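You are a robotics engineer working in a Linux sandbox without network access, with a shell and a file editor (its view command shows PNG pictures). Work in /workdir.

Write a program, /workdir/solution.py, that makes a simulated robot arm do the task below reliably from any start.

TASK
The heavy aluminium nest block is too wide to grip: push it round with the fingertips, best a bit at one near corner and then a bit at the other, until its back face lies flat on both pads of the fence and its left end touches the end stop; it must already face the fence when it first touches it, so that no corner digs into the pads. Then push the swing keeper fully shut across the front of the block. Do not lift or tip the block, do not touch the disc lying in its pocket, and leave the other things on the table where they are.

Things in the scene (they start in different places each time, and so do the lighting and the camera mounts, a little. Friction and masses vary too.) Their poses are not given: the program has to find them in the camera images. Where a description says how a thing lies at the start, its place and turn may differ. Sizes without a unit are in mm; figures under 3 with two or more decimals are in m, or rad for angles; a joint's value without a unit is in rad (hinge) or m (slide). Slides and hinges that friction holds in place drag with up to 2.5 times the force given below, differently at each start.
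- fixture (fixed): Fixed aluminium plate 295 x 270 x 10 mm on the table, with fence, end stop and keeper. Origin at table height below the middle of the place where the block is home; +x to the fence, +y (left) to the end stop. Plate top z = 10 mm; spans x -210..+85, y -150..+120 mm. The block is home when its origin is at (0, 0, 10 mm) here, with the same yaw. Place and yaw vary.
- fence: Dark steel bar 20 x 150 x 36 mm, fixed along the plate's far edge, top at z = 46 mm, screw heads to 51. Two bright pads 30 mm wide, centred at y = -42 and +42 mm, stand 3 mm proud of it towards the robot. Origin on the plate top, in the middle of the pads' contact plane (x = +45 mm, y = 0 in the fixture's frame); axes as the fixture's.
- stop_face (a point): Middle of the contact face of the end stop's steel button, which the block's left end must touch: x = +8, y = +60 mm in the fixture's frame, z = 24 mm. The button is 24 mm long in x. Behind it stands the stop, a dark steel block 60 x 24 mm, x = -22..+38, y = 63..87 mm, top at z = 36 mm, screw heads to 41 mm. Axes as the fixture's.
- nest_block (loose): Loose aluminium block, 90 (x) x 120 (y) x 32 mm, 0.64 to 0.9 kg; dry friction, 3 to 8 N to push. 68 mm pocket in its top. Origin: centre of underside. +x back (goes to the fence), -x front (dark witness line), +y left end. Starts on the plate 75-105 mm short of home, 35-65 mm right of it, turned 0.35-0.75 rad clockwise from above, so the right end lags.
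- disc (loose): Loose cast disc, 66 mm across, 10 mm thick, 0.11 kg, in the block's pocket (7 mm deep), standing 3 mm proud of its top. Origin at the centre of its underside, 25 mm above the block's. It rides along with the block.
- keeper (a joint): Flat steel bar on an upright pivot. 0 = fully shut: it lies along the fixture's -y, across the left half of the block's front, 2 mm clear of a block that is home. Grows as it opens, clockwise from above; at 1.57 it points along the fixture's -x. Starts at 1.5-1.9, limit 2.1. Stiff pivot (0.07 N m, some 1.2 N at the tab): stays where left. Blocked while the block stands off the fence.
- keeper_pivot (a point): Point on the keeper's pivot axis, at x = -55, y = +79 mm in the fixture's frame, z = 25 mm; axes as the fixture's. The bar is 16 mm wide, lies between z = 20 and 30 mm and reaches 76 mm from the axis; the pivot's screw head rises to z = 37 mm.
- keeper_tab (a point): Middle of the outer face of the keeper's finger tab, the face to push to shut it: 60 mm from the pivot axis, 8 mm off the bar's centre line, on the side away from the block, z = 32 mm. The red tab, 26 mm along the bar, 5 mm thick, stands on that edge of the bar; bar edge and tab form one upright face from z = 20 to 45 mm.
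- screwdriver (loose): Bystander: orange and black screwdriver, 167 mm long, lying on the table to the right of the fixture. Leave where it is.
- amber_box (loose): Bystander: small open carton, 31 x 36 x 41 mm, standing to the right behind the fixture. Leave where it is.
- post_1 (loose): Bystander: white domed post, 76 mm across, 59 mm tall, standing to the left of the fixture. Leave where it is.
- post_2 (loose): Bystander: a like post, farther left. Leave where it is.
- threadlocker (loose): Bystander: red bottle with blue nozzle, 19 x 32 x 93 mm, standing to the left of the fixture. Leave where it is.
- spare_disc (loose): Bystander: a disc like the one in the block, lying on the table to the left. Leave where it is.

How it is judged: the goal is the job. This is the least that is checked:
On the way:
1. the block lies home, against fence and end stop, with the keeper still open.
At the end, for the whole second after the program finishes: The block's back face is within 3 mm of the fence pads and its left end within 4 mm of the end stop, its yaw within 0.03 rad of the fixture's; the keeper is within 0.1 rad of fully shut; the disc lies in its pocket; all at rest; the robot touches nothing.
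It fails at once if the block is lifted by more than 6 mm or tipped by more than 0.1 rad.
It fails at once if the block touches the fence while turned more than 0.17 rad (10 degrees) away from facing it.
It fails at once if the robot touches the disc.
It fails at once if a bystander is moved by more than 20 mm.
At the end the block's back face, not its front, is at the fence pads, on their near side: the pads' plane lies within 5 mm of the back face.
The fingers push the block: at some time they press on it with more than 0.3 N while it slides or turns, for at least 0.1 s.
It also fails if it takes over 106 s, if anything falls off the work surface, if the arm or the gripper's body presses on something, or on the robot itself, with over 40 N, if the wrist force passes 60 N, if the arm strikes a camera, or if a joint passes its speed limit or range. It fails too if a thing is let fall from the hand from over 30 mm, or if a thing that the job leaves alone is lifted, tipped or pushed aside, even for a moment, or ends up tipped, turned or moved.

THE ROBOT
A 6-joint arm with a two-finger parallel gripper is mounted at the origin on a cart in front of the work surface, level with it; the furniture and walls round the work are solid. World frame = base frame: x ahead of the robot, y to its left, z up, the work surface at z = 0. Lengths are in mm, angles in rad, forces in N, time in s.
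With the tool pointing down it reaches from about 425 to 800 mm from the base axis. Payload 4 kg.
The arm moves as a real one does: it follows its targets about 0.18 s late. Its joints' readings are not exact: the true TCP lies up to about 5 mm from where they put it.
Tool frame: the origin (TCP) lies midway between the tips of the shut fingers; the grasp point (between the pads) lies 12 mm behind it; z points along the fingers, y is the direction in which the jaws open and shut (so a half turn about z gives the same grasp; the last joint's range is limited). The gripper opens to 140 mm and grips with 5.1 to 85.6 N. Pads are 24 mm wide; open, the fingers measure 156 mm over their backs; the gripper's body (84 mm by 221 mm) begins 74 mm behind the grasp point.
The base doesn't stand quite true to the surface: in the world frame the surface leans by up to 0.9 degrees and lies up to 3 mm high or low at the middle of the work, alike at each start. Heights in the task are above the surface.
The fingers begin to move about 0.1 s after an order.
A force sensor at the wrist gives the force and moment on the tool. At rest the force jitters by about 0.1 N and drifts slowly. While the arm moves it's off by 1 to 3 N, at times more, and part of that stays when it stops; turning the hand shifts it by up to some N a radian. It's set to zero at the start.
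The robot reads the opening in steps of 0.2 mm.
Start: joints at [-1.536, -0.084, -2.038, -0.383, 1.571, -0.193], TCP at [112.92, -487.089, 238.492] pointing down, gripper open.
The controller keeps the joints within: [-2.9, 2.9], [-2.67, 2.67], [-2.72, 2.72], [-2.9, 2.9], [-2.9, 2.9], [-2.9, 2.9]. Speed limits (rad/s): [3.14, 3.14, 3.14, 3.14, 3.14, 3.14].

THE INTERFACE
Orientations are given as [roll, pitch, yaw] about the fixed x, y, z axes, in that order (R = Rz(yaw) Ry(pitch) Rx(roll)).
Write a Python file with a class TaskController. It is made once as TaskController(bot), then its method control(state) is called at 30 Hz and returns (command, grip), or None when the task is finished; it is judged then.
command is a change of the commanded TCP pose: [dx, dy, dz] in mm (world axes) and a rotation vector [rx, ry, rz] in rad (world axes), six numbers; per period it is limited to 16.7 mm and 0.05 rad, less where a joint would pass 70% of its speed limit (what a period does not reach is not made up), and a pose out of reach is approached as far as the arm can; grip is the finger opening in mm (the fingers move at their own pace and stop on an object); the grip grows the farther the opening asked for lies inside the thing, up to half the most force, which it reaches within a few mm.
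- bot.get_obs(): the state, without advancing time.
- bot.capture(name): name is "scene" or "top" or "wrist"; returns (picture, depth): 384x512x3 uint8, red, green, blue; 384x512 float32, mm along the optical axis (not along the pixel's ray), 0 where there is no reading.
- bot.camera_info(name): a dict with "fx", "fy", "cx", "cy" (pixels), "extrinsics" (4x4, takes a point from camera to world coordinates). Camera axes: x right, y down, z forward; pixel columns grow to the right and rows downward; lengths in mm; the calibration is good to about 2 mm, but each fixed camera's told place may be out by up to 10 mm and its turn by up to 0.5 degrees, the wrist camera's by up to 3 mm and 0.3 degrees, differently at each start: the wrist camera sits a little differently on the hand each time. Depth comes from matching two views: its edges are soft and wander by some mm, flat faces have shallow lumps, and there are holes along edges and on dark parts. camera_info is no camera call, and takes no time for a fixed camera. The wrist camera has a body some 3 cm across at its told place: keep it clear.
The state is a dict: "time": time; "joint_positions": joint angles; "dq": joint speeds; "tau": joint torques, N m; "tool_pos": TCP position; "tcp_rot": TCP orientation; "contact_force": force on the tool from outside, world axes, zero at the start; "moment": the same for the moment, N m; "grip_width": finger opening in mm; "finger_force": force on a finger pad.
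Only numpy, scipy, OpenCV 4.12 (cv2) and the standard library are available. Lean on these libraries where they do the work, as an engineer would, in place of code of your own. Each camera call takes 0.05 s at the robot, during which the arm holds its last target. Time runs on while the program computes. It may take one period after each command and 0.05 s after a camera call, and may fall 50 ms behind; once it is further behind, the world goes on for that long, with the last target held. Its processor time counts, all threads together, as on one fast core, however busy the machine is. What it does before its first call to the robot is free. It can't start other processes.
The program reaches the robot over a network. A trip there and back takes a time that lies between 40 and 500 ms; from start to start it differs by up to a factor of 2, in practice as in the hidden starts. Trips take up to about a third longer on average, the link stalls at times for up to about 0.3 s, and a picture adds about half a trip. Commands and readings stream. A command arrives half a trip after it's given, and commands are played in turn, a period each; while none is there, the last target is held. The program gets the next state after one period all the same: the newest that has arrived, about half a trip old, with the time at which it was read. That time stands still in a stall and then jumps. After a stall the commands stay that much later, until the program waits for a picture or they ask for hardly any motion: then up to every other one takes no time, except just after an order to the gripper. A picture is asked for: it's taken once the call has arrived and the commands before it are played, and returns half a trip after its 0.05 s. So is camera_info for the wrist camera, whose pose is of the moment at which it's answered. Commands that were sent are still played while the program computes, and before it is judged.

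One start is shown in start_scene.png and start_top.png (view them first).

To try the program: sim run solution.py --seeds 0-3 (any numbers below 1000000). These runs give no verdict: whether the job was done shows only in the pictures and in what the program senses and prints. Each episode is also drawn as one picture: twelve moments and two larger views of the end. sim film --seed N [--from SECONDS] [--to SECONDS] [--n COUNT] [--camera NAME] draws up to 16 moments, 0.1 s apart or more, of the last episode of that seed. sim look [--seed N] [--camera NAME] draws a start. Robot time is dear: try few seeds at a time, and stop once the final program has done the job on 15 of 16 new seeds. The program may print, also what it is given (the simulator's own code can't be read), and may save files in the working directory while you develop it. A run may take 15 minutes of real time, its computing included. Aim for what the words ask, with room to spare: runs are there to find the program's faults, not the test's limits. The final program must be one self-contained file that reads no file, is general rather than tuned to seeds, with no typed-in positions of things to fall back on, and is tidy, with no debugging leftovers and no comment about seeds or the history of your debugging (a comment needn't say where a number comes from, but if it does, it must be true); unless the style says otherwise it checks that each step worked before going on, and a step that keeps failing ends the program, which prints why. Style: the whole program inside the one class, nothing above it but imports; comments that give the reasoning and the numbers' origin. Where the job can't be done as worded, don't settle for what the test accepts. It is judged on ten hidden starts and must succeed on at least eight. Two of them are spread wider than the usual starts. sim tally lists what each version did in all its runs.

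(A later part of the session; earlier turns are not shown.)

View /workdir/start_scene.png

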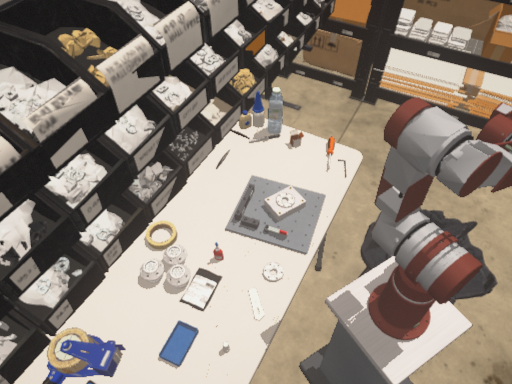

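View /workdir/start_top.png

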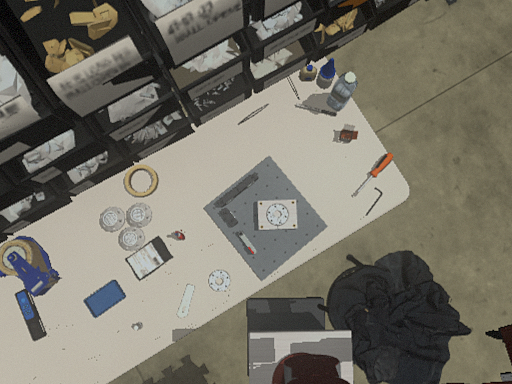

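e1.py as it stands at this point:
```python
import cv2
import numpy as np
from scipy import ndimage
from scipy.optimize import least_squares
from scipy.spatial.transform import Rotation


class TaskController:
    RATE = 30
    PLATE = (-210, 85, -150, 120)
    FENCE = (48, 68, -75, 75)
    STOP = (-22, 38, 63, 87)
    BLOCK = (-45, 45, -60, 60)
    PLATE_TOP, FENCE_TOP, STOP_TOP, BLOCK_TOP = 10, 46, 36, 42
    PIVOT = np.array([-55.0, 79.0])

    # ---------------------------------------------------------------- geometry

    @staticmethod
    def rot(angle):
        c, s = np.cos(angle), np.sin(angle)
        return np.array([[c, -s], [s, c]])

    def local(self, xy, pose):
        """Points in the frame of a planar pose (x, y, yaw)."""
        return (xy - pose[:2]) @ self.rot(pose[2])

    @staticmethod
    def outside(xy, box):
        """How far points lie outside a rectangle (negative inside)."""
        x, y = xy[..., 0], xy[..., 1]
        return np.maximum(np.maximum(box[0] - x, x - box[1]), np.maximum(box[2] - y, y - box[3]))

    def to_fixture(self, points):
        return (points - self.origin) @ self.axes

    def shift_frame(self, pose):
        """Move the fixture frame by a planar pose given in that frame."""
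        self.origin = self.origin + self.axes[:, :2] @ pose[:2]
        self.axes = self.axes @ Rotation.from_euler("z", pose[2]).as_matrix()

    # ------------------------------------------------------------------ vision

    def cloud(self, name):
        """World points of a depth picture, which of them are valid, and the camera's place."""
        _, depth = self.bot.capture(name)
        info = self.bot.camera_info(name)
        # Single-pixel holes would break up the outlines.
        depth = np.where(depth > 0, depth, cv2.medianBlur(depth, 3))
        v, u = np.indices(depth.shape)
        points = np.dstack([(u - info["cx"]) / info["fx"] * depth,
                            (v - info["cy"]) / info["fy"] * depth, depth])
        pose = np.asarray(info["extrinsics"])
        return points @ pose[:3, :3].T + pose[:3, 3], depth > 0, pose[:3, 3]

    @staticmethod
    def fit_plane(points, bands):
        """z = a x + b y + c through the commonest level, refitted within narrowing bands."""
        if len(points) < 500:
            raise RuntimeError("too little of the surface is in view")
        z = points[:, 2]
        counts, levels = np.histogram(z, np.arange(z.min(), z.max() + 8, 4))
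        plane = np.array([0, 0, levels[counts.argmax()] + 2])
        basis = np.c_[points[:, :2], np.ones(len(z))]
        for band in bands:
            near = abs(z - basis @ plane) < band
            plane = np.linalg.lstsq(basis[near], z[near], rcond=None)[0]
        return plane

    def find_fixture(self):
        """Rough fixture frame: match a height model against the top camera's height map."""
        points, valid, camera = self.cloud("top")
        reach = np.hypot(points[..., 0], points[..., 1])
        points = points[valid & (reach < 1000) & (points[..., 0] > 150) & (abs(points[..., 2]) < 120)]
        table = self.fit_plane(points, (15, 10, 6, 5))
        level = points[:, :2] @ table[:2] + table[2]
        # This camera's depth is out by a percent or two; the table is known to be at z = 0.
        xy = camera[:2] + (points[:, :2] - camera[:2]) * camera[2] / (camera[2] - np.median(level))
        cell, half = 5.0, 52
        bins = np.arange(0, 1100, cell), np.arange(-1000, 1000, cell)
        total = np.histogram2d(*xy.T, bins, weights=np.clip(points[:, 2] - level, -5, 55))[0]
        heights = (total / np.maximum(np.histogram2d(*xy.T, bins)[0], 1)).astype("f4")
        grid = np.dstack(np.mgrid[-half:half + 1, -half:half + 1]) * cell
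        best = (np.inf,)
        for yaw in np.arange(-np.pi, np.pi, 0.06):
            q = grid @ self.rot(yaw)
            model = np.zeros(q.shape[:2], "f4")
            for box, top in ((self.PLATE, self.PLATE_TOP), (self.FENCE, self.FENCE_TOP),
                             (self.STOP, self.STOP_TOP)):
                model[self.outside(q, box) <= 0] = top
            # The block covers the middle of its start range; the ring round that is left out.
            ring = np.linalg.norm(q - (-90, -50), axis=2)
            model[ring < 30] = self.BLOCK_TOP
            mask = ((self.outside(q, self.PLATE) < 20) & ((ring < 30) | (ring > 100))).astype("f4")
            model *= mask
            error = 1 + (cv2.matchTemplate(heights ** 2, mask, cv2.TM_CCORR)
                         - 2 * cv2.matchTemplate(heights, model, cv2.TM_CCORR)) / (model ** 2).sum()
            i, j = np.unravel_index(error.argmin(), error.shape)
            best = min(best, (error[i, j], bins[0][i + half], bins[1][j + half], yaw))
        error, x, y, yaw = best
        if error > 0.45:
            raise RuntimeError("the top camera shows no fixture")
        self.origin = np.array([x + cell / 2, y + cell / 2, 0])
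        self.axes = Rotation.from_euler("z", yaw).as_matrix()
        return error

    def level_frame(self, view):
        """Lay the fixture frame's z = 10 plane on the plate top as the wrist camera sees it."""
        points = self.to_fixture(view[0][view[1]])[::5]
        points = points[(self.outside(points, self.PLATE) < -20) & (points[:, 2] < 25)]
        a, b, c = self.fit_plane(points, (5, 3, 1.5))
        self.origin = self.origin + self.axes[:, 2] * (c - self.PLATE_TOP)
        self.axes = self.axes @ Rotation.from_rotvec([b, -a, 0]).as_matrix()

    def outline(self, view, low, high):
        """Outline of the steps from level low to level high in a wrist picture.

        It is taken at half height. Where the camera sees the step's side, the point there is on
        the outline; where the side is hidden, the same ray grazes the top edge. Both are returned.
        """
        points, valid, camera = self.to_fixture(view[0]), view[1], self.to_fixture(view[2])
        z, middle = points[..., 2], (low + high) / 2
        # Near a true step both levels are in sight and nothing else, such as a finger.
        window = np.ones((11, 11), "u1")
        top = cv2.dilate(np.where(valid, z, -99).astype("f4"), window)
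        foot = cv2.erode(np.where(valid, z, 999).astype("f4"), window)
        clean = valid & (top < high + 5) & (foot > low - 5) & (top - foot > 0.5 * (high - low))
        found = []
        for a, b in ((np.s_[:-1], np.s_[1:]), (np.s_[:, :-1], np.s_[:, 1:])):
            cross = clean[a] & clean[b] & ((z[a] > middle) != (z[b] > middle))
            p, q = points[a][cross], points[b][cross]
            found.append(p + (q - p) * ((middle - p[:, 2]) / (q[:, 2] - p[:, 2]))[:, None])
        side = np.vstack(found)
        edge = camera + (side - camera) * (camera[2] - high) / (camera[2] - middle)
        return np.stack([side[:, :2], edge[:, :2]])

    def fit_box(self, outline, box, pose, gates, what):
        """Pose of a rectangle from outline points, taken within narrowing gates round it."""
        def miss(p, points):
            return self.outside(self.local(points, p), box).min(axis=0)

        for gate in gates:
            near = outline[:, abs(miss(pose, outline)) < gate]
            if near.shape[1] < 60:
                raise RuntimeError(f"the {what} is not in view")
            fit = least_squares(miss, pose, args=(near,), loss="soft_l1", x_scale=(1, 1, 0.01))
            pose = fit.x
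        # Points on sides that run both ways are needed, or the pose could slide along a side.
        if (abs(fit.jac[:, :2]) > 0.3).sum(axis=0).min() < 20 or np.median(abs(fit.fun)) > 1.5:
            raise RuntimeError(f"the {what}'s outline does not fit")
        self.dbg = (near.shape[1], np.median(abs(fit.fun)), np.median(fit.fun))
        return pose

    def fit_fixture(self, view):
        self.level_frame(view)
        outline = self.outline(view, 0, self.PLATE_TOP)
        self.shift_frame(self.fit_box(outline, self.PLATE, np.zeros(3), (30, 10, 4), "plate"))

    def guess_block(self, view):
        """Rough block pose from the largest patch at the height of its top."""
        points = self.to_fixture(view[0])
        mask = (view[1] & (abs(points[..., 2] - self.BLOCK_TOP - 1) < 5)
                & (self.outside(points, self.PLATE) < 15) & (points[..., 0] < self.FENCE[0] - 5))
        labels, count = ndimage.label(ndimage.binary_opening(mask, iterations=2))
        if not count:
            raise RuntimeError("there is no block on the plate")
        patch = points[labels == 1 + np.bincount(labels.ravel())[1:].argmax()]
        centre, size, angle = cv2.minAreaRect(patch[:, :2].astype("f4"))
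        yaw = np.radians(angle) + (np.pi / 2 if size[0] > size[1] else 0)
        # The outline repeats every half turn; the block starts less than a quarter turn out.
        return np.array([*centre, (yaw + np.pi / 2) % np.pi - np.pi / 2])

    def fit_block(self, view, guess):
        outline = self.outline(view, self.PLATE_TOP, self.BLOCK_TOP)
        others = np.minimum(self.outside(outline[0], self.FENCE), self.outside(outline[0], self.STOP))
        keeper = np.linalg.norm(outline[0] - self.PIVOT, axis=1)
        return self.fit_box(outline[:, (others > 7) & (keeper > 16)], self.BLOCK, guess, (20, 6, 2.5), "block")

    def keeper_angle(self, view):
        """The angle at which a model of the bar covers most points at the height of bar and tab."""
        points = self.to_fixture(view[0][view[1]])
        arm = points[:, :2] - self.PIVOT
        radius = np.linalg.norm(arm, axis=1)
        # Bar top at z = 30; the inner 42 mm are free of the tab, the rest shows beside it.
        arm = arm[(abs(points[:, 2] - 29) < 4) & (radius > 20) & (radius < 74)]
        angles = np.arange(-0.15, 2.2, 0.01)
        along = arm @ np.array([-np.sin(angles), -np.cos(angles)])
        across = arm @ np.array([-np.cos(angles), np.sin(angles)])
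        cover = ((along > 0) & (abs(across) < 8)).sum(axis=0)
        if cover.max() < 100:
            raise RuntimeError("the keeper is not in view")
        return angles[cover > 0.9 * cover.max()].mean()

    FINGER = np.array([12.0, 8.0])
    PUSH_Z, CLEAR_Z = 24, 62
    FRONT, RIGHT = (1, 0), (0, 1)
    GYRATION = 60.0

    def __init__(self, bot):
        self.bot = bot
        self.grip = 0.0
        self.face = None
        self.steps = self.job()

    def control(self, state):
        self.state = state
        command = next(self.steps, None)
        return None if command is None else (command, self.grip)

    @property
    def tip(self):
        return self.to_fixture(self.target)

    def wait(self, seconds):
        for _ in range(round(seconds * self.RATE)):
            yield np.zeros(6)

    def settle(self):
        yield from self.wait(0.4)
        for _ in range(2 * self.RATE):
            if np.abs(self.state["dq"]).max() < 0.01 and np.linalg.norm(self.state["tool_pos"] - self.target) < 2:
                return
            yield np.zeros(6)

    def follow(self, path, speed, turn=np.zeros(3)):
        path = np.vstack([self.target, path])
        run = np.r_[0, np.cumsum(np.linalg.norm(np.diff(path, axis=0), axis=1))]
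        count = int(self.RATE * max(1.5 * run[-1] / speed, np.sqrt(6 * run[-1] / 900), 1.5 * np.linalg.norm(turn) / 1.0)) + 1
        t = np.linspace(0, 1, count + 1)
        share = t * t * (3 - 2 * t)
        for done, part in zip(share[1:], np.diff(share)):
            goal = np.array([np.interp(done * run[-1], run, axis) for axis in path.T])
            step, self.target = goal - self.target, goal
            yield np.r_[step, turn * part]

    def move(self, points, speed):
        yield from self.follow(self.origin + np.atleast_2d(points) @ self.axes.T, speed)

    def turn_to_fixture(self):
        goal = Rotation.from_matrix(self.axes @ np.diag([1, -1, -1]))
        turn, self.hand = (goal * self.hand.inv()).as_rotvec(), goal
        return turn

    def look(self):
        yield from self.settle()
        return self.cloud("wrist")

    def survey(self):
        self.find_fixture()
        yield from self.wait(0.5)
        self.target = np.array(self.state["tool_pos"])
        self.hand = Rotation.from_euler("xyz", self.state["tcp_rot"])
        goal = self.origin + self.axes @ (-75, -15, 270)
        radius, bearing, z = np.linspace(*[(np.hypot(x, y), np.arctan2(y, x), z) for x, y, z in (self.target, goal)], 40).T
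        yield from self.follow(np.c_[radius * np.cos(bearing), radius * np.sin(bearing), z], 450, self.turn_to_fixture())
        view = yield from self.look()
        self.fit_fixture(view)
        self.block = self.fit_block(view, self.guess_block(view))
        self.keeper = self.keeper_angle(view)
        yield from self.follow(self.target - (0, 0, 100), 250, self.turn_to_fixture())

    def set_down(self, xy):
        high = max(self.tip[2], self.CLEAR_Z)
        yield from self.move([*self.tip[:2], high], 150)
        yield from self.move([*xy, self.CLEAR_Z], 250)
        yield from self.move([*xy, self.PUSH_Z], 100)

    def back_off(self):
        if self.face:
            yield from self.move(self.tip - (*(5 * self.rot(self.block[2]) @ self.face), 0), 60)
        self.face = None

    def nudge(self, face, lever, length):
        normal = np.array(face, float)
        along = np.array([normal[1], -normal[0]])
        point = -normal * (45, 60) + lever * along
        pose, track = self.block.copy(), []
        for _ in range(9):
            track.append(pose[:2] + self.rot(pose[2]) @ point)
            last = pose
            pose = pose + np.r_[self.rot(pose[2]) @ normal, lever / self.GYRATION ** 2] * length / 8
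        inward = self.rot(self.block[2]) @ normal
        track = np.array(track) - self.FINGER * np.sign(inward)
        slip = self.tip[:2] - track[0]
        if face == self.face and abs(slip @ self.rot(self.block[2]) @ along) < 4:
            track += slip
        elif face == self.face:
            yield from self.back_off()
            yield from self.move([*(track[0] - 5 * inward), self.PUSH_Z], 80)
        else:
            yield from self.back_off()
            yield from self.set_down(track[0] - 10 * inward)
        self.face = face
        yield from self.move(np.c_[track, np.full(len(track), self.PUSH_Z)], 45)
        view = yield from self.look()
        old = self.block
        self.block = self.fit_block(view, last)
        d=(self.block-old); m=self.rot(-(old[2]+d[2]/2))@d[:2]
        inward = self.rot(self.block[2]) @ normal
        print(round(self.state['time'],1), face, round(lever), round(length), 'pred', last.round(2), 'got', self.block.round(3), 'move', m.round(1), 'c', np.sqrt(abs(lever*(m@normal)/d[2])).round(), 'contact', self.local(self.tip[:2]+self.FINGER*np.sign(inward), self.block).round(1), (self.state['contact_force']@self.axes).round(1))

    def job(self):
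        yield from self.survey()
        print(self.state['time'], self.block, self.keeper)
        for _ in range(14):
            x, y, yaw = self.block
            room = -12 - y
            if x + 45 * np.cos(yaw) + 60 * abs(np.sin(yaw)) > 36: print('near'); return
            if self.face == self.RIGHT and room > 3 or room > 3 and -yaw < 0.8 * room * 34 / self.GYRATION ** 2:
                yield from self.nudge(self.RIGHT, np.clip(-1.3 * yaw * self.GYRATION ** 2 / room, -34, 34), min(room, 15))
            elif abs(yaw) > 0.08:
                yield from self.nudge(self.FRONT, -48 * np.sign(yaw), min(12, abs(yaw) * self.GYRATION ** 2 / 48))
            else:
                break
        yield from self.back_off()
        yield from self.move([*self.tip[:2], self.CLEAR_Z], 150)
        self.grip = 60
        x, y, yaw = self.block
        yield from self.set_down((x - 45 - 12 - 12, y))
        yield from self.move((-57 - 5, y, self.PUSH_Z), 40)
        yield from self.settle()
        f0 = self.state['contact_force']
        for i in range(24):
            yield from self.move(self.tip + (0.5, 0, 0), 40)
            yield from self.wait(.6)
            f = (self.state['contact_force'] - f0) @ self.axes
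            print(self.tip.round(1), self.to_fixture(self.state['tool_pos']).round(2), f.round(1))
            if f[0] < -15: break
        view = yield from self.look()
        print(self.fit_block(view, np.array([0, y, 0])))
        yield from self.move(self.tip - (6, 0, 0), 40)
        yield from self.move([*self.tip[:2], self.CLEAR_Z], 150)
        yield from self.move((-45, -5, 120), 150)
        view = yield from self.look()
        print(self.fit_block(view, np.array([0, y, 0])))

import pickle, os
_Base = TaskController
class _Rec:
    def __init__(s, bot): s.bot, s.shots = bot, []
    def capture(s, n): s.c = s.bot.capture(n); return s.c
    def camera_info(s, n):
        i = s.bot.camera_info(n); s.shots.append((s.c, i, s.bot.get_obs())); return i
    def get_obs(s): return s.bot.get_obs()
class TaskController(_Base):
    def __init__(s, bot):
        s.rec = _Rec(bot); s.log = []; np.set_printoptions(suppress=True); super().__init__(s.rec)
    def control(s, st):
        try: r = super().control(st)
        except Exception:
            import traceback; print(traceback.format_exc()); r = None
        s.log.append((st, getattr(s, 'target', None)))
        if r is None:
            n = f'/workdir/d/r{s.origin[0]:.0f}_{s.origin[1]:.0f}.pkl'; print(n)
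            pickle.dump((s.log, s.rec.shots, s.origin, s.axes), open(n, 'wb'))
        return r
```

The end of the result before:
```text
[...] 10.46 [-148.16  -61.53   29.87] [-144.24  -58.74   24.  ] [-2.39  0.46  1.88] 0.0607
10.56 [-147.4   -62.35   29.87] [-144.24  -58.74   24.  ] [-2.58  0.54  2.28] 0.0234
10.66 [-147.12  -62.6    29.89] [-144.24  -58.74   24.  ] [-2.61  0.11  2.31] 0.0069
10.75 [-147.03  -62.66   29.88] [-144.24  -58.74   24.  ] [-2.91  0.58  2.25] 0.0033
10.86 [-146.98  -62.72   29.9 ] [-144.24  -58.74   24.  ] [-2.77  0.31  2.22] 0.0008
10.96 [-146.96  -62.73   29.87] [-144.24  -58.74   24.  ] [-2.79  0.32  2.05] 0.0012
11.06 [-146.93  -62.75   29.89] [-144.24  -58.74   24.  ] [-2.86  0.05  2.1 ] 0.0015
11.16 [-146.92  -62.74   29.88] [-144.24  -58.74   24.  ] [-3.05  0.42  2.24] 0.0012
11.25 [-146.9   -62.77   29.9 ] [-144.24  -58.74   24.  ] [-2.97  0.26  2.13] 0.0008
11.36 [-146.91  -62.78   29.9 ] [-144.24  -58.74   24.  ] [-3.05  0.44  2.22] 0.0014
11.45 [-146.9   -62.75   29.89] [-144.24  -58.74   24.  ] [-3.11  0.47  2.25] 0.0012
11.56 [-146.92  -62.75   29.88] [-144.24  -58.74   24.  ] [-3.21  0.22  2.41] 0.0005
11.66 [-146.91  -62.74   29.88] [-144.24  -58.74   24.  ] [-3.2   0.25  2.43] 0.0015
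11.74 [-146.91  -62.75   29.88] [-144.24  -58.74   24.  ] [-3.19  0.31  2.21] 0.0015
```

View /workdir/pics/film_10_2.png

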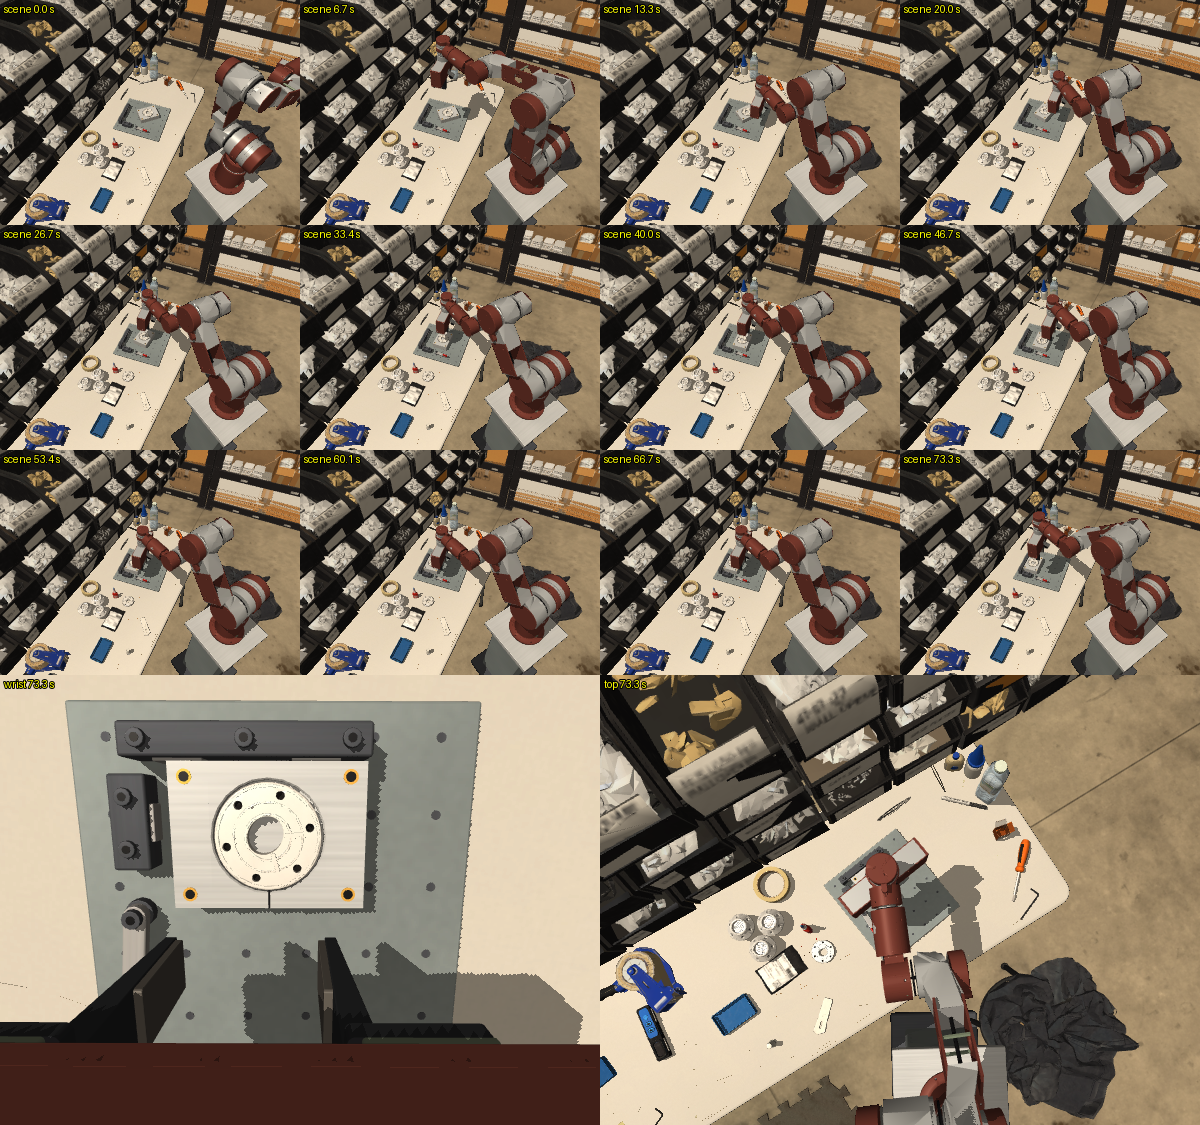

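```bash
cd /workdir; cat > solution.py <<'E'
import cv2
import numpy as np
from scipy import ndimage
from scipy.optimize import least_squares
from scipy.spatial.transform import Rotation


class TaskController:
    """Push the nest block home with the fingertips, then swing the keeper shut.

    1. The top camera finds the fixture roughly; the wrist camera then measures it and the block.
    2. Well away from the fence the block is turned by short pushes, with a picture after each:
       at a near corner, then on the right end, which also brings it over to the left.
    3. With a fingertip near each near corner it is pushed square, then pressed on the fence pads,
       on the end stop and on the pads again, each time until the wrist feels it seated.
    4. The fingertips follow the keeper's tab round its arc.

    The hand keeps the fixture's yaw throughout. That holds the wrist camera over the block and
    the force sensor's offset steady. Positions are in the fixture's frame (mm, rad) unless called
    world, and planar poses are (x, y, yaw). Steps are generators that yield one command a period.
    """

    RATE = 30

    # From the task's description: outlines (x from, x to, y from, y to) and heights.
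    PLATE = (-210, 85, -150, 120)
    FENCE = (48, 68, -75, 75)
    STOP = (-22, 38, 63, 87)
    BLOCK = (-45, 45, -60, 60)
    PLATE_TOP, FENCE_TOP, STOP_TOP, BLOCK_TOP = 10, 46, 36, 42
    PADS_X = 45
    PIVOT = np.array([-55.0, 79.0])
    TAB_RADIUS, BAR_HALF_WIDTH = 60, 8
    BLOCK_HALF = np.array([45.0, 60.0])
    FINGER_HALF = np.array([12.0, 8.0])     # shut tips: 24 mm wide, 156 - 140 mm over their backs

    FRONT, RIGHT = (1, 0), (0, 1)           # the block's faces, named by their inward normals
    PUSH_Z = 23         # 13 mm above the plate, and low enough to meet the keeper's bar
    CLEAR_Z = 68        # 17 mm above the fixture's highest screw heads, 23 above the disc
    STAND_OFF = 11      # fingers come down this far from a face: twice camera and arm error
    CORNER_MARGIN = 12  # pushes stay this far from a corner so that the tip cannot slip off
    LANE_Y = -10        # on its way to the fence the block passes the end stop by 10 mm
    SQUARE = 0.06       # yaw that counts as facing the fence; 0.17 would dig into the pads
    SPREAD = 76         # this opening puts the fingertips opposite the pads at y = +-42
    # A push with lever arm d turns the block by d / GYRATION^2 per mm that its centre moves.
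    # Trial pushes gave about 47 mm at the near corner and 55 mm on the right end.
    GYRATION = 52.0
    SEATED_FORCE = 12   # N: up to 8 N slides the block, and the sensor may be 3 N out
    SHUT_FORCE = 7      # N: up to 3 N swings the keeper, with the same allowance
    OVERVIEW = (-75, -15, 270)      # fingertip place from which the camera sees the whole plate
    HOME_VIEW = (-55, -5, 150)      # and from which it sees fence, home place and shut keeper

    def __init__(self, bot):
        self.bot = bot
        self.state = None
        self.grip = 0.0
        self.target = self.hand = None      # commanded TCP place and orientation, world
        self.origin = self.axes = None      # fixture frame, world
        self.block = self.keeper = None     # as last seen
        self.pushing = None                 # direction in which the fingertips lean on something
        self.face = None                    # face of the block that is being nudged
        self.steps = self.run()

    def control(self, state):
        self.state = state
        command = next(self.steps, None)
        return None if command is None else (command, self.grip)

    # ----------------------------------------------------------------- the job

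    def run(self):
        try:
            yield from self.survey()
            yield from self.turn_block()
            yield from self.advance_block()
            yield from self.seat_block()
            yield from self.shut_keeper()
            self.report("done")
        except RuntimeError as error:
            print(f"stopped: {error}")
            if self.target is not None:
                yield from self.lift()
                yield from self.settle()

    def report(self, step):
        x, y, yaw = self.block
        print(f"{self.state['time']:5.1f} s {step}: block at ({x:.1f}, {y:.1f}) mm, "
              f"{yaw:.3f} rad; keeper at {self.keeper:.2f} rad")

    def survey(self):
        """Swing the hand over the fixture and measure fixture, block and keeper."""
        self.find_fixture()
        self.adopt_readings()
        # Round the base rather than straight across it, which would fold the arm up.
        ends = self.target, self.to_world(self.OVERVIEW)
        radius, bearing, z = np.linspace(*[(np.hypot(x, y), np.arctan2(y, x), z) for x, y, z in ends], 40).T
        path = np.c_[radius * np.cos(bearing), radius * np.sin(bearing), z]
        yield from self.follow(path, 450, self.turn_to_fixture())
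        # The arm starts some mm off its target and only catches up once it moves. Here it has
        # come to rest on the target, so from now on adding up the commands keeps track of it.
        yield from self.wait(0.8)
        yield from self.settle(tolerance=20)
        self.adopt_readings()
        yield from self.measure(self.read_overview)
        # Measure the fixture again from where the result will be checked, so that the errors
        # of camera and arm cancel in that check.
        yield from self.follow(self.to_world(self.HOME_VIEW), 250, self.turn_to_fixture())
        yield from self.measure(self.read_fence)
        self.report("found")

    def turn_block(self):
        """Nudge the block until it faces the fence and lies in the lane past the end stop."""
        end_lever, corner_lever = self.BLOCK_HALF - self.CORNER_MARGIN
        spin = self.GYRATION ** 2
        for _ in range(16):
            _, y, yaw = self.block
            to_lane = self.LANE_Y - y
            # Pushing the right end over to the lane can take out only so much of the turn;
            # the near corner has to do the rest first. A fifth is kept back for steering.
            end_suffices = abs(yaw) < max(0.8 * to_lane * end_lever / spin, self.SQUARE)
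            if to_lane > 3 and (end_suffices or self.face == self.RIGHT):
                lever = np.clip(-1.3 * yaw * spin / to_lane, -end_lever, end_lever)
                yield from self.nudge(self.RIGHT, lever, min(to_lane, 18))
            elif abs(yaw) > self.SQUARE:
                length = min(abs(yaw) * spin / corner_lever, 11)
                yield from self.nudge(self.FRONT, -np.sign(yaw) * corner_lever, length)
            else:
                self.report("turned")
                return
        raise RuntimeError("the block does not come round to face the fence")

    def advance_block(self):
        """Push with a fingertip near each near corner, which squares the block, to near the fence."""
        x, y, _ = self.block
        if y > -3:
            raise RuntimeError("the block lies too far left to pass the end stop")
        behind = self.BLOCK_HALF[0] + self.FINGER_HALF[0]
        goal = max(x, -12)
        yield from self.set_down((x - behind - self.STAND_OFF - 3, y), self.SPREAD)
        self.pushing = np.array(self.FRONT)
        yield from self.move((goal - behind, y, self.PUSH_Z), 45)
        yield from self.track_block(np.array([goal, y, 0]))
        if abs(self.block[2]) > self.SQUARE:
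            raise RuntimeError("the block is not square enough to meet the fence")
        self.report("advanced")

    def seat_block(self):
        """Press the block on the pads and the end stop, and see that it lies home."""
        # Sliding to the stop can ease the block off the pads, so the pads come last again.
        faces = (self.FRONT, self.RIGHT, self.FRONT)
        for _ in range(3):
            for face in faces:
                yield from self.press_block(face)
            yield from self.inspect()
            if self.block_is_home():
                self.report("seated")
                return
            faces = (self.RIGHT, self.FRONT)
        raise RuntimeError(f"the block does not go home: it lies at {self.block.round(2)}")

    def press_block(self, face):
        """Push the middle of a face until the block is up against the fence or the end stop."""
        normal = np.array(face, float)
        reach = normal * (self.BLOCK_HALF + self.FINGER_HALF)
        if self.pushing is None or self.pushing @ normal < 0.5:
            start = self.block[:2] - reach - self.STAND_OFF * normal
            yield from self.set_down(start, self.SPREAD if face == self.FRONT else 0)
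        else:
            yield from self.back_off()
        self.block[:2] -= normal * (self.block[:2] @ normal)
        yield from self.press(self.block[:2] - reach, normal, self.SEATED_FORCE)

    def block_is_home(self):
        """Two thirds of what the task allows; the camera is good to about a third of it."""
        return bool((abs(self.block) < (2.0, 2.7, 0.02)).all())

    def shut_keeper(self):
        """Sweep the tab round, press it against its shut end, and see that all is in place."""
        for _ in range(3):
            yield from self.set_down(self.behind_tab(self.keeper, self.STAND_OFF), 0)
            # The sweep ends 0.12 rad (7 mm) early and the rest goes by feel.
            if self.keeper > 0.12:
                arc = [(*self.behind_tab(a), self.PUSH_Z) for a in np.linspace(self.keeper, 0.12, 30)]
                yield from self.move(arc, 50)
            self.pushing = np.array([1.0, 0.0])
            yield from self.back_off()
            yield from self.press(self.behind_tab(0), np.array([1.0, 0.0]), self.SHUT_FORCE)
            yield from self.inspect()
            if not self.block_is_home():
                raise RuntimeError(f"the block has left home: it lies at {self.block.round(2)}")
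            if self.keeper < 0.06:
                return
        raise RuntimeError(f"the keeper does not shut: it stands at {self.keeper:.2f} rad")

    def behind_tab(self, angle, gap=0):
        """Place for the fingertips to touch the tab's outer face with the keeper at this angle."""
        along = np.array([-np.sin(angle), -np.cos(angle)])
        out = np.array([-np.cos(angle), np.sin(angle)])
        return (self.PIVOT + self.TAB_RADIUS * along
                + (self.BAR_HALF_WIDTH + self.FINGER_HALF @ abs(out) + gap) * out)

    # ----------------------------------------------------------------- pushing

    def nudge(self, face, lever, length):
        """Push square to a face so that the block's centre moves by length, then look.

        lever is the contact's distance to the right of the face's middle, so a positive one turns
        the block anticlockwise. The fingertip follows the contact point as the block swings.
        """
        normal = np.array(face, float)
        right = np.array([normal[1], -normal[0]])
        contact = lever * right - normal * self.BLOCK_HALF
        poses = [self.block]
        for _ in range(8):
            twist = np.r_[self.rot(poses[-1][2]) @ normal, lever / self.GYRATION ** 2]
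            poses.append(poses[-1] + twist * length / 8)
        if max(x + self.BLOCK_HALF @ abs(self.rot(yaw)[0]) for x, _, yaw in poses) > self.PADS_X - 4:
            raise RuntimeError("there is no room left to turn the block clear of the fence")
        # The hand does not turn with the block, so the leading corner of the fingertip pushes.
        inward = self.rot(self.block[2]) @ normal
        track = np.array([p[:2] + self.rot(p[2]) @ contact for p in poses]) - self.FINGER_HALF * np.sign(inward)
        offset = self.tip[:2] - track[0]
        if face != self.face:
            yield from self.set_down(track[0] - self.STAND_OFF * inward, 0)
        elif abs(offset @ self.rot(self.block[2]) @ right) > 4:
            yield from self.back_off()
            yield from self.move((*(track[0] - 6 * inward), self.PUSH_Z), 80)
        else:
            track += offset     # already touching about the right spot: carry on from there
        self.face, self.pushing = face, inward
        yield from self.move(np.c_[track, np.full(len(track), self.PUSH_Z)], 45)
        yield from self.track_block(poses[-1])

    def press(self, end, direction, force):
        """From free air, push towards the place where something should come to a hard stop.

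        Against the fence the arm builds up some 14 N per mm and the force is read late. So the last
        6 mm, which cover camera and arm error, are crept, with the target never more than 1.8 mm
        ahead of the readings: that bounds the force even if the link stalls.
        """
        yield from self.settle()
        ahead = self.axes[:, :2] @ direction
        free = np.array(self.state["contact_force"])
        self.pushing = direction
        if (end - self.tip[:2]) @ direction > 6:
            yield from self.move((*(end - 6 * direction), self.PUSH_Z), 30)
            yield from self.settle()
        for _ in range(12 * self.RATE):
            if (free - self.state["contact_force"]) @ ahead > force:
                return
            if (self.tip[:2] - end) @ direction > 7:
                break
            lead = (self.target - self.state["tool_pos"]) @ ahead
            step = ahead * (2.5 / self.RATE if lead < 1.8 else 0)
            self.target = self.target + step
            yield np.r_[step, 0, 0, 0]
        print("no firm stop was felt; the next picture decides")

    # ------------------------------------------------------------------ motion

    @property
    def tip(self):
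        """Commanded place of the fingertips."""
        return self.to_fixture(self.target)

    def adopt_readings(self):
        self.target = np.array(self.state["tool_pos"])
        self.hand = Rotation.from_euler("xyz", self.state["tcp_rot"])

    def turn_to_fixture(self):
        """Rotation vector that points the fingers down at the plate, camera towards the fence."""
        goal = Rotation.from_matrix(self.axes @ np.diag([1, -1, -1]))
        turn, self.hand = (goal * self.hand.inv()).as_rotvec(), goal
        return turn

    def wait(self, seconds):
        for _ in range(round(seconds * self.RATE)):
            yield np.zeros(6)

    def settle(self, tolerance=1.5):
        """Wait, for 2.4 s at most, until the readings show the arm at rest on its target."""
        yield from self.wait(0.4)
        for _ in range(2 * self.RATE):
            off = np.linalg.norm(self.state["tool_pos"] - self.target)
            if off < tolerance and np.abs(self.state["dq"]).max() < 0.01:
                return
            yield np.zeros(6)

    def follow(self, path, speed, turn=(0, 0, 0)):
        """Run through world points from rest to rest, within speed, 900 mm/s^2 and 1 rad/s."""
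        path = np.vstack([self.target, path])
        run = np.r_[0, np.cumsum(np.linalg.norm(np.diff(path, axis=0), axis=1))]
        # The profile 3t^2 - 2t^3 peaks at a slope of 1.5 and a curvature of 6.
        seconds = max(1.5 * run[-1] / speed, np.sqrt(6 * run[-1] / 900), 1.5 * np.linalg.norm(turn))
        t = np.linspace(0, 1, int(seconds * self.RATE) + 2)
        share = t * t * (3 - 2 * t)
        for done, part in zip(share[1:], np.diff(share)):
            goal = np.array([np.interp(done * run[-1], run, axis) for axis in path.T])
            step, self.target = goal - self.target, goal
            yield np.r_[step, np.multiply(turn, part)]

    def move(self, points, speed):
        yield from self.follow(self.to_world(points), speed)

    def back_off(self):
        """Let go sideways first: rising fingers that still rub on the block could tip it."""
        if self.pushing is not None:
            yield from self.move(self.tip - (*(6 * self.pushing), 0), 60)
            yield from self.wait(0.1)
        self.pushing = self.face = None

    def lift(self):
        yield from self.back_off()
        if self.tip[2] < self.CLEAR_Z - 1:
            yield from self.move((*self.tip[:2], self.CLEAR_Z), 150)
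            yield from self.wait(0.1)

    def set_down(self, xy, opening):
        """Carry the fingertips over everything and lower them to pushing height."""
        yield from self.lift()
        self.grip = float(opening)
        yield from self.move((*xy, self.CLEAR_Z), 250)
        yield from self.wait(0.15)      # the arm trails its target and would cut the corner
        for _ in range(3 * self.RATE):
            if abs(self.state["grip_width"] - opening) < 3:
                break
            yield np.zeros(6)
        else:
            raise RuntimeError("the fingers do not reach the opening asked for")
        yield from self.move((*xy, self.PUSH_Z), 100)
        yield from self.wait(0.1)

    # ----------------------------------------------------------------- looking

    def measure(self, read):
        """Give read a wrist picture taken at rest; up to three, if it cannot use them."""
        for tries_left in (2, 1, 0):
            yield from self.settle()
            try:
                return read(self.cloud("wrist"))
            except RuntimeError:
                if not tries_left:
                    raise

    def track_block(self, expected):
        """Measure the block from where the hand is or, if that is in doubt, afresh from above."""
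        try:
            self.block = yield from self.measure(lambda view: self.fit_block(view, expected))
            if (abs(self.block - expected) < (12, 12, 0.2)).all():
                return
        except RuntimeError as error:
            print(f"{error}; looking from above")
        yield from self.lift()
        yield from self.move(self.OVERVIEW, 250)
        self.block = yield from self.measure(lambda view: self.fit_block(view, self.guess_block(view)))

    def inspect(self):
        """Take the hand clear and measure block and keeper."""
        yield from self.lift()
        self.grip = 0.0
        yield from self.move(self.HOME_VIEW, 250)
        self.block, self.keeper = yield from self.measure(
            lambda view: (self.fit_block(view, self.block), self.keeper_angle(view)))

    def read_overview(self, view):
        self.level_frame(view)
        outline = self.outline(view, 0, self.PLATE_TOP)
        self.shift_frame(self.fit_box(outline, self.PLATE, np.zeros(3), (30, 10, 4), "plate"))
        self.block = self.fit_block(view, self.guess_block(view))
        self.keeper = self.keeper_angle(view)

    def read_fence(self, view):
        self.level_frame(view)
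        outline = self.outline(view, self.PLATE_TOP, self.FENCE_TOP)
        self.shift_frame(self.fit_box(outline, self.FENCE, np.zeros(3), (8, 3), "fence"))
        self.block = self.fit_block(view, self.block)

    # ------------------------------------------------------------------ vision
    # All of it works on depth, which the arm's shadow and the lighting leave alone.

    def cloud(self, name):
        """A view: world points of a depth picture, which of them are valid, the camera's place."""
        _, depth = self.bot.capture(name)
        info = self.bot.camera_info(name)
        # Single-pixel holes would break up the outlines.
        depth = np.where(depth > 0, depth, cv2.medianBlur(depth, 3))
        v, u = np.indices(depth.shape)
        points = np.dstack([(u - info["cx"]) / info["fx"] * depth,
                            (v - info["cy"]) / info["fy"] * depth, depth])
        pose = np.asarray(info["extrinsics"])
        return points @ pose[:3, :3].T + pose[:3, 3], depth > 0, pose[:3, 3]

    def find_fixture(self):
        """Rough fixture frame: match a height model against the top camera's height map."""
        points, valid, camera = self.cloud("top")
        reach = np.hypot(points[..., 0], points[..., 1])
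        points = points[valid & (reach < 1000) & (points[..., 0] > 150) & (abs(points[..., 2]) < 120)]
        table = self.fit_plane(points, (15, 10, 6, 5))
        level = points[:, :2] @ table[:2] + table[2]
        # This camera's depth is out by a percent or two; the table is known to be at z = 0.
        xy = camera[:2] + (points[:, :2] - camera[:2]) * camera[2] / (camera[2] - np.median(level))
        cell, half = 5.0, 56    # the model spans 56 cells each way: the plate at any yaw
        bins = np.arange(-100, 1200, cell), np.arange(-1000, 1000, cell)
        total = np.histogram2d(*xy.T, bins, weights=np.clip(points[:, 2] - level, -5, 55))[0]
        heights = (total / np.maximum(np.histogram2d(*xy.T, bins)[0], 1)).astype("f4")
        grid = np.dstack(np.mgrid[-half:half + 1, -half:half + 1]) * cell
        best = (np.inf,)
        for yaw in np.arange(-np.pi, np.pi, 0.06):
            place = grid @ self.rot(yaw)
            model = np.zeros(place.shape[:2], "f4")
            for box, top in ((self.PLATE, self.PLATE_TOP), (self.FENCE, self.FENCE_TOP),
                             (self.STOP, self.STOP_TOP)):
                model[self.outside(place, box) <= 0] = top
            # The block covers the middle of its start range; the ring round that is left out.
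            ring = np.linalg.norm(place - (-90, -50), axis=2)
            model[ring < 25] = self.BLOCK_TOP
            mask = ((self.outside(place, self.PLATE) < 20) & ((ring < 25) | (ring > 100))).astype("f4")
            model *= mask
            # Squared misfit within the mask, scaled so that bare table scores 1.
            error = 1 + (cv2.matchTemplate(heights ** 2, mask, cv2.TM_CCORR)
                         - 2 * cv2.matchTemplate(heights, model, cv2.TM_CCORR)) / (model ** 2).sum()
            i, j = np.unravel_index(error.argmin(), error.shape)
            best = min(best, (error[i, j], bins[0][i + half], bins[1][j + half], yaw))
        error, x, y, yaw = best
        if error > 0.5:
            raise RuntimeError("the top camera shows no fixture")
        self.origin = np.array([x + cell / 2, y + cell / 2, 0])
        self.axes = Rotation.from_euler("z", yaw).as_matrix()

    @staticmethod
    def fit_plane(points, bands):
        """z = a x + b y + c through the commonest level, refitted within narrowing bands."""
        if len(points) < 500:
            raise RuntimeError("too little of the surface is in view")
        z = points[:, 2]
        counts, levels = np.histogram(z, np.arange(z.min(), z.max() + 8, 4))
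        plane = np.array([0, 0, levels[counts.argmax()] + 2])
        basis = np.c_[points[:, :2], np.ones(len(z))]
        for band in bands:
            near = abs(z - basis @ plane) < band
            plane = np.linalg.lstsq(basis[near], z[near], rcond=None)[0]
        return plane

    def level_frame(self, view):
        """Tilt and raise the fixture frame to match the plate top as the wrist camera sees it."""
        points = self.to_fixture(view[0][view[1]][::5])
        points = points[(self.outside(points, self.PLATE) < -20) & (points[:, 2] < 25)]
        a, b, c = self.fit_plane(points, (5, 3, 1.5))
        self.origin = self.origin + self.axes[:, 2] * (c - self.PLATE_TOP)
        self.axes = self.axes @ Rotation.from_rotvec([b, -a, 0]).as_matrix()

    def outline(self, view, low, high):
        """Outline of the steps from level low to level high, as two candidates for each point.

        Soft depth edges are cut at half height. Where the camera sees the step's side, that point
        is on the outline; where the side is hidden, the same ray grazes the top edge. The wrong
        candidate always lies farther out.
        """
        points, valid, camera = self.to_fixture(view[0]), view[1], self.to_fixture(view[2])
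        z, middle = points[..., 2], (low + high) / 2
        # Round a true step the height changes and nothing lies higher, as a finger would.
        window = np.ones((11, 11), "u1")
        top = cv2.dilate(np.where(valid, z, -99).astype("f4"), window)
        foot = cv2.erode(np.where(valid, z, 999).astype("f4"), window)
        clean = valid & (top < high + 5) & (foot > low - 5) & (top - foot > 0.5 * (high - low))
        found = []
        for a, b in ((np.s_[:-1], np.s_[1:]), (np.s_[:, :-1], np.s_[:, 1:])):
            cross = clean[a] & clean[b] & ((z[a] > middle) != (z[b] > middle))
            p, q = points[a][cross], points[b][cross]
            found.append(p + (q - p) * ((middle - p[:, 2]) / (q[:, 2] - p[:, 2]))[:, None])
        side = np.vstack(found)
        edge = camera + (side - camera) * (camera[2] - high) / (camera[2] - middle)
        return np.stack([side[:, :2], edge[:, :2]])

    def fit_box(self, outline, box, pose, gates, what):
        """Pose of a rectangle from the outline points within narrowing gates round it."""
        def miss(p, points):
            return self.outside((points - p[:2]) @ self.rot(p[2]), box).min(axis=0)

        for gate in gates:
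            near = outline[:, abs(miss(pose, outline)) < gate]
            if near.shape[1] < 60:
                raise RuntimeError(f"the {what} is not in view")
            fit = least_squares(miss, pose, args=(near,), loss="soft_l1", x_scale=(1, 1, 0.01))
            pose = fit.x
        # Sides that run both ways are needed, or the pose could slide along one of them.
        support = (abs(fit.jac[:, :2] @ self.rot(pose[2])) > 0.3).sum(axis=0)
        if support.min() < 12 or np.median(abs(fit.fun)) > 2:
            raise RuntimeError(f"the {what}'s outline does not fit")
        return pose

    def guess_block(self, view):
        """Rough block pose from the largest patch at the height of its top."""
        points = self.to_fixture(view[0])
        mask = (view[1] & (abs(points[..., 2] - self.BLOCK_TOP - 1) < 5)
                & (self.outside(points, self.PLATE) < 15) & (points[..., 0] < self.PADS_X))
        labels, count = ndimage.label(ndimage.binary_opening(mask, iterations=2))
        if not count:
            raise RuntimeError("there is no block on the plate")
        patch = points[labels == 1 + np.bincount(labels.ravel())[1:].argmax()]
        centre, size, angle = cv2.minAreaRect(patch[:, :2].astype("f4"))
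        yaw = np.radians(angle) + (np.pi / 2 if size[0] > size[1] else 0)
        # The outline repeats every half turn; the block starts less than a quarter turn out.
        return np.array([*centre, (yaw + np.pi / 2) % np.pi - np.pi / 2])

    def fit_block(self, view, guess):
        """Block pose near a guess, leaving out the edges of fence, end stop and keeper."""
        outline = self.outline(view, self.PLATE_TOP, self.BLOCK_TOP)
        xy = outline[0]
        apart = ((self.outside(xy, self.FENCE) > 7) & (self.outside(xy, self.STOP) > 7)
                 & (np.linalg.norm(xy - self.PIVOT, axis=1) > 16))
        return self.fit_box(outline[:, apart], self.BLOCK, guess, (15, 6, 2.5), "block")

    def keeper_angle(self, view):
        """The angle at which a model of the bar covers most points level with its top, z = 30."""
        points = self.to_fixture(view[0][view[1]])
        arm = points[:, :2] - self.PIVOT
        radius = np.linalg.norm(arm, axis=1)
        arm = arm[(abs(points[:, 2] - 29) < 4) & (radius > 20) & (radius < 74)]
        angles = np.arange(-0.2, 2.3, 0.01)
        along = arm @ np.array([-np.sin(angles), -np.cos(angles)])
        across = arm @ np.array([-np.cos(angles), np.sin(angles)])
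        cover = ((along > 0) & (abs(across) < self.BAR_HALF_WIDTH)).sum(axis=0)
        if cover.max() < 100:
            raise RuntimeError("the keeper is not in view")
        return angles[cover > 0.9 * cover.max()].mean()

    # ---------------------------------------------------------------- geometry

    @staticmethod
    def rot(angle):
        c, s = np.cos(angle), np.sin(angle)
        return np.array([[c, -s], [s, c]])

    @staticmethod
    def outside(points, box):
        """How far points lie outside a rectangle's sides (negative inside)."""
        x, y = points[..., 0], points[..., 1]
        return np.maximum(np.maximum(box[0] - x, x - box[1]), np.maximum(box[2] - y, y - box[3]))

    def to_fixture(self, points):
        return (points - self.origin) @ self.axes

    def to_world(self, points):
        return self.origin + np.asarray(points) @ self.axes.T

    def shift_frame(self, pose):
        """Move the fixture frame by a planar pose given in that frame."""
        self.origin = self.origin + self.axes[:, :2] @ pose[:2]
        self.axes = self.axes @ Rotation.from_euler("z", pose[2]).as_matrix()
E
cat >> dbg.py <<'E'
    def track_block(s, e):
        yield from super().track_block(e)
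        print('  ', round(s.state['time'],1), s.face, 'pred', e.round(2), 'got', s.block.round(2), 'tip', s.tip.round(1), (s.state['contact_force']@s.axes).round(1))
    def press(s, end, d, f):
        yield from super().press(end, d, f)
        print('   press', round(s.state['time'],1), d, 'past end', ((s.to_fixture(s.state['tool_pos'])[:2]-end)@d).round(1), 'target', ((s.tip[:2]-end)@d).round(1), (s.state['contact_force']@s.axes).round(1))
E
cat solution.py dbg.py > e1.py; sim run e1.py --seeds 0-2
```

```text
seed 0: ran (73.69 s, 0.47 s of it while the program computed)
  peaks (forces smoothed over 0.04 s; joint_speed as a share of its limit): {'wrist_N': 26.18, 'joint_speed': 0.22}
  printed:
      7.0 s found: block at (-79.3, -37.2) mm, -0.631 rad; keeper at 1.83 rad
       10.8 (1, 0) pred [-69.96 -42.94  -0.44] got [-71.88 -42.89  -0.42] tip [-143.   -59.5   23. ] [-2.6  0.5  1.2]
       12.4 (1, 0) pred [-61.51 -46.51  -0.23] got [-62.28 -45.4   -0.21] tip [-126.6  -74.4   23. ] [-2.2  0.3  1. ]
       16.9 (0, 1) pred [-59.66 -27.6   -0.07] got [-60.43 -27.91  -0.08] tip [-55.5 -96.9  23. ] [-1.  -1.6 -1.1]
       19.1 (0, 1) pred [-59.83 -10.02   0.02] got [-59.16 -10.07   0.01] tip [-55.1 -77.6  23. ] [-1.1 -1.7 -1.6]
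     19.1 s turned: block at (-59.2, -10.1) mm, 0.009 rad; keeper at 1.83 rad
       24.8 None pred [-12.   -10.07   0.  ] got [-13.57 -10.78  -0.  ] tip [-69.  -10.1  23. ] [-2.6  0.2 -1.6]
     24.8 s advanced: block at (-13.6, -10.8) mm, -0.005 rad; keeper at 1.83 rad
       press 31.1 [1. 0.] past end 2.3 target 4.2 [-12.8   4.9  10.8]
    no firm stop was felt; the next picture decides
       press 47.5 [0. 1.] past end 0.4 target 2.2 [-0.6 -6.9 -2.9]
       press 55.5 [1. 0.] past end 2.3 target 4.1 [-12.6   6.1  11.7]
     57.8 s seated: block at (1.8, -0.3) mm, -0.002 rad; keeper at 1.82 rad
       press 69.2 [1. 0.] past end 2.3 target 3.9 [-8.1  1.   5.5]
    stopped: the block has left home: it lies at [ 2.03 -0.29 -0.01]
    /workdir/d/r625_60.pkl
seed 1: ran (74.75 s, 0.63 s of it while the program computed)
  peaks (forces smoothed over 0.04 s; joint_speed as a share of its limit): {'wrist_N': 21.57, 'joint_speed': 0.23}
  printed:
      7.3 s found: block at (-94.5, -52.3) mm, -0.756 rad; keeper at 1.61 rad
       11.2 (1, 0) pred [-85.85 -59.15  -0.56] got [-87.46 -58.49  -0.57] tip [-161.5  -67.9   23. ] [-0.8  1.3  0.6]
       12.8 (1, 0) pred [-77.73 -63.59  -0.37] got [-78.52 -62.42  -0.35] tip [-147.4  -85.    23. ] [-1.4  0.7  0.5]
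       17.4 (0, 1) pred [-73.58 -45.13  -0.19] got [-74.01 -43.05  -0.18] tip [ -74.2 -116.4   23. ] [ 0.2 -1.  -1.3]
       19.6 (0, 1) pred [-71.78 -25.2   -0.05] got [-72.24 -23.    -0.03] tip [-67.8 -94.1  23. ] [ 0.6 -1.3 -1.4]
       21.6 (0, 1) pred [-72.08 -10.     0.01] got [-71.49  -7.33  -0.  ] tip [-75.5 -77.9  23. ] [ 0.2 -1.2 -0.9]
     21.6 s turned: block at (-71.5, -7.3) mm, -0.002 rad; keeper at 1.61 rad
       27.5 None pred [-12.    -7.33   0.  ] got [-13.17  -7.64   0.  ] tip [-69.   -7.3  23. ] [-1.3  0.5 -1.4]
     27.5 s advanced: block at (-13.2, -7.6) mm, 0.002 rad; keeper at 1.61 rad
       press 33.5 [1. 0.] past end 1.8 target 3.7 [-11.6   6.5  10.3]
    no firm stop was felt; the next picture decides
       press 49.7 [0. 1.] past end -2.5 target -0.6 [ 0.7 -6.8 -3. ]
       press 57.5 [1. 0.] past end 1.8 target 3.7 [-12.    6.9  10.8]
     59.9 s seated: block at (1.7, -1.1) mm, 0.000 rad; keeper at 1.60 rad
       press 70.5 [1. 0.] past end 2.0 target 3.3 [-7.3  2.2  6.1]
     72.9 s done: block at (1.7, -1.0) mm, -0.005 rad; keeper at -0.05 rad
    /workdir/d/r624_216.pkl
seed 2: ran (78.21 s, 0.5 s of it while the program computed)
  peaks (forces smoothed over 0.04 s; joint_speed as a share of its limit): {'wrist_N': 29.6, 'joint_speed': 0.26}
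  printed:
      7.2 s found: block at (-85.6, -42.9) mm, -0.899 rad; keeper at 1.65 rad
       11.2 (1, 0) pred [-78.03 -50.87  -0.7 ] got [-79.58 -50.4   -0.7 ] tip [-155.4  -50.3   23. ] [-1.6  1.2  0.5]
       12.7 (1, 0) pred [-70.59 -56.71  -0.5 ] got [-71.19 -55.14  -0.48] tip [-143.6  -69.2   23. ] [-1.4  0.8 -0. ]
       14.4 (1, 0) pred [-61.06 -59.39  -0.29] got [-62.19 -57.78  -0.26] tip [-128.1  -85.1   23. ] [-1.1  0.4 -1.3]
       18.9 (0, 1) pred [-58.53 -40.17  -0.13] got [-59.09 -40.67  -0.14] tip [ -59.5 -110.2   23. ] [ 0.1 -1.6 -1. ]
       21.3 (0, 1) pred [-57.46 -22.75  -0.03] got [-57.99 -23.03  -0.02] tip [-55.8 -91.2  23. ] [-0.1 -1.6 -1.5]
       23.4 (0, 1) pred [-57.85 -10.     0.01] got [-57.33  -9.98  -0.01] tip [-62.8 -78.   23. ] [ 0.  -1.9 -1.1]
     23.4 s turned: block at (-57.3, -10.0) mm, -0.007 rad; keeper at 1.65 rad
       29.0 None pred [-12.    -9.98   0.  ] got [-14.09  -9.7   -0.  ] tip [-69. -10.  23.] [-2.   0.1 -1.7]
     29.0 s advanced: block at (-14.1, -9.7) mm, -0.001 rad; keeper at 1.65 rad
       press 35.6 [1. 0.] past end 2.7 target 4.5 [-12.9   4.   10.3]
    no firm stop was felt; the next picture decides
       press 52.0 [0. 1.] past end 0.7 target 2.6 [ 0.2 -6.8 -3.3]
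       press 60.2 [1. 0.] past end 2.6 target 4.5 [-12.6   5.1  11.8]
     62.5 s seated: block at (1.9, -0.2) mm, 0.000 rad; keeper at 1.63 rad
       press 73.6 [1. 0.] past end 2.6 target 3.8 [-7.9 -0.5  3.8]
    stopped: the block has left home: it lies at [ 2.   -0.02 -0.  ]
    /workdir/d/r627_197.pkl
seed 0 drawn, picture: /workdir/pics/film_13_0.png
seed 1 drawn, picture: /workdir/pics/film_13_1.png
seed 2 drawn, picture: /workdir/pics/film_13_2.png
3 run
```

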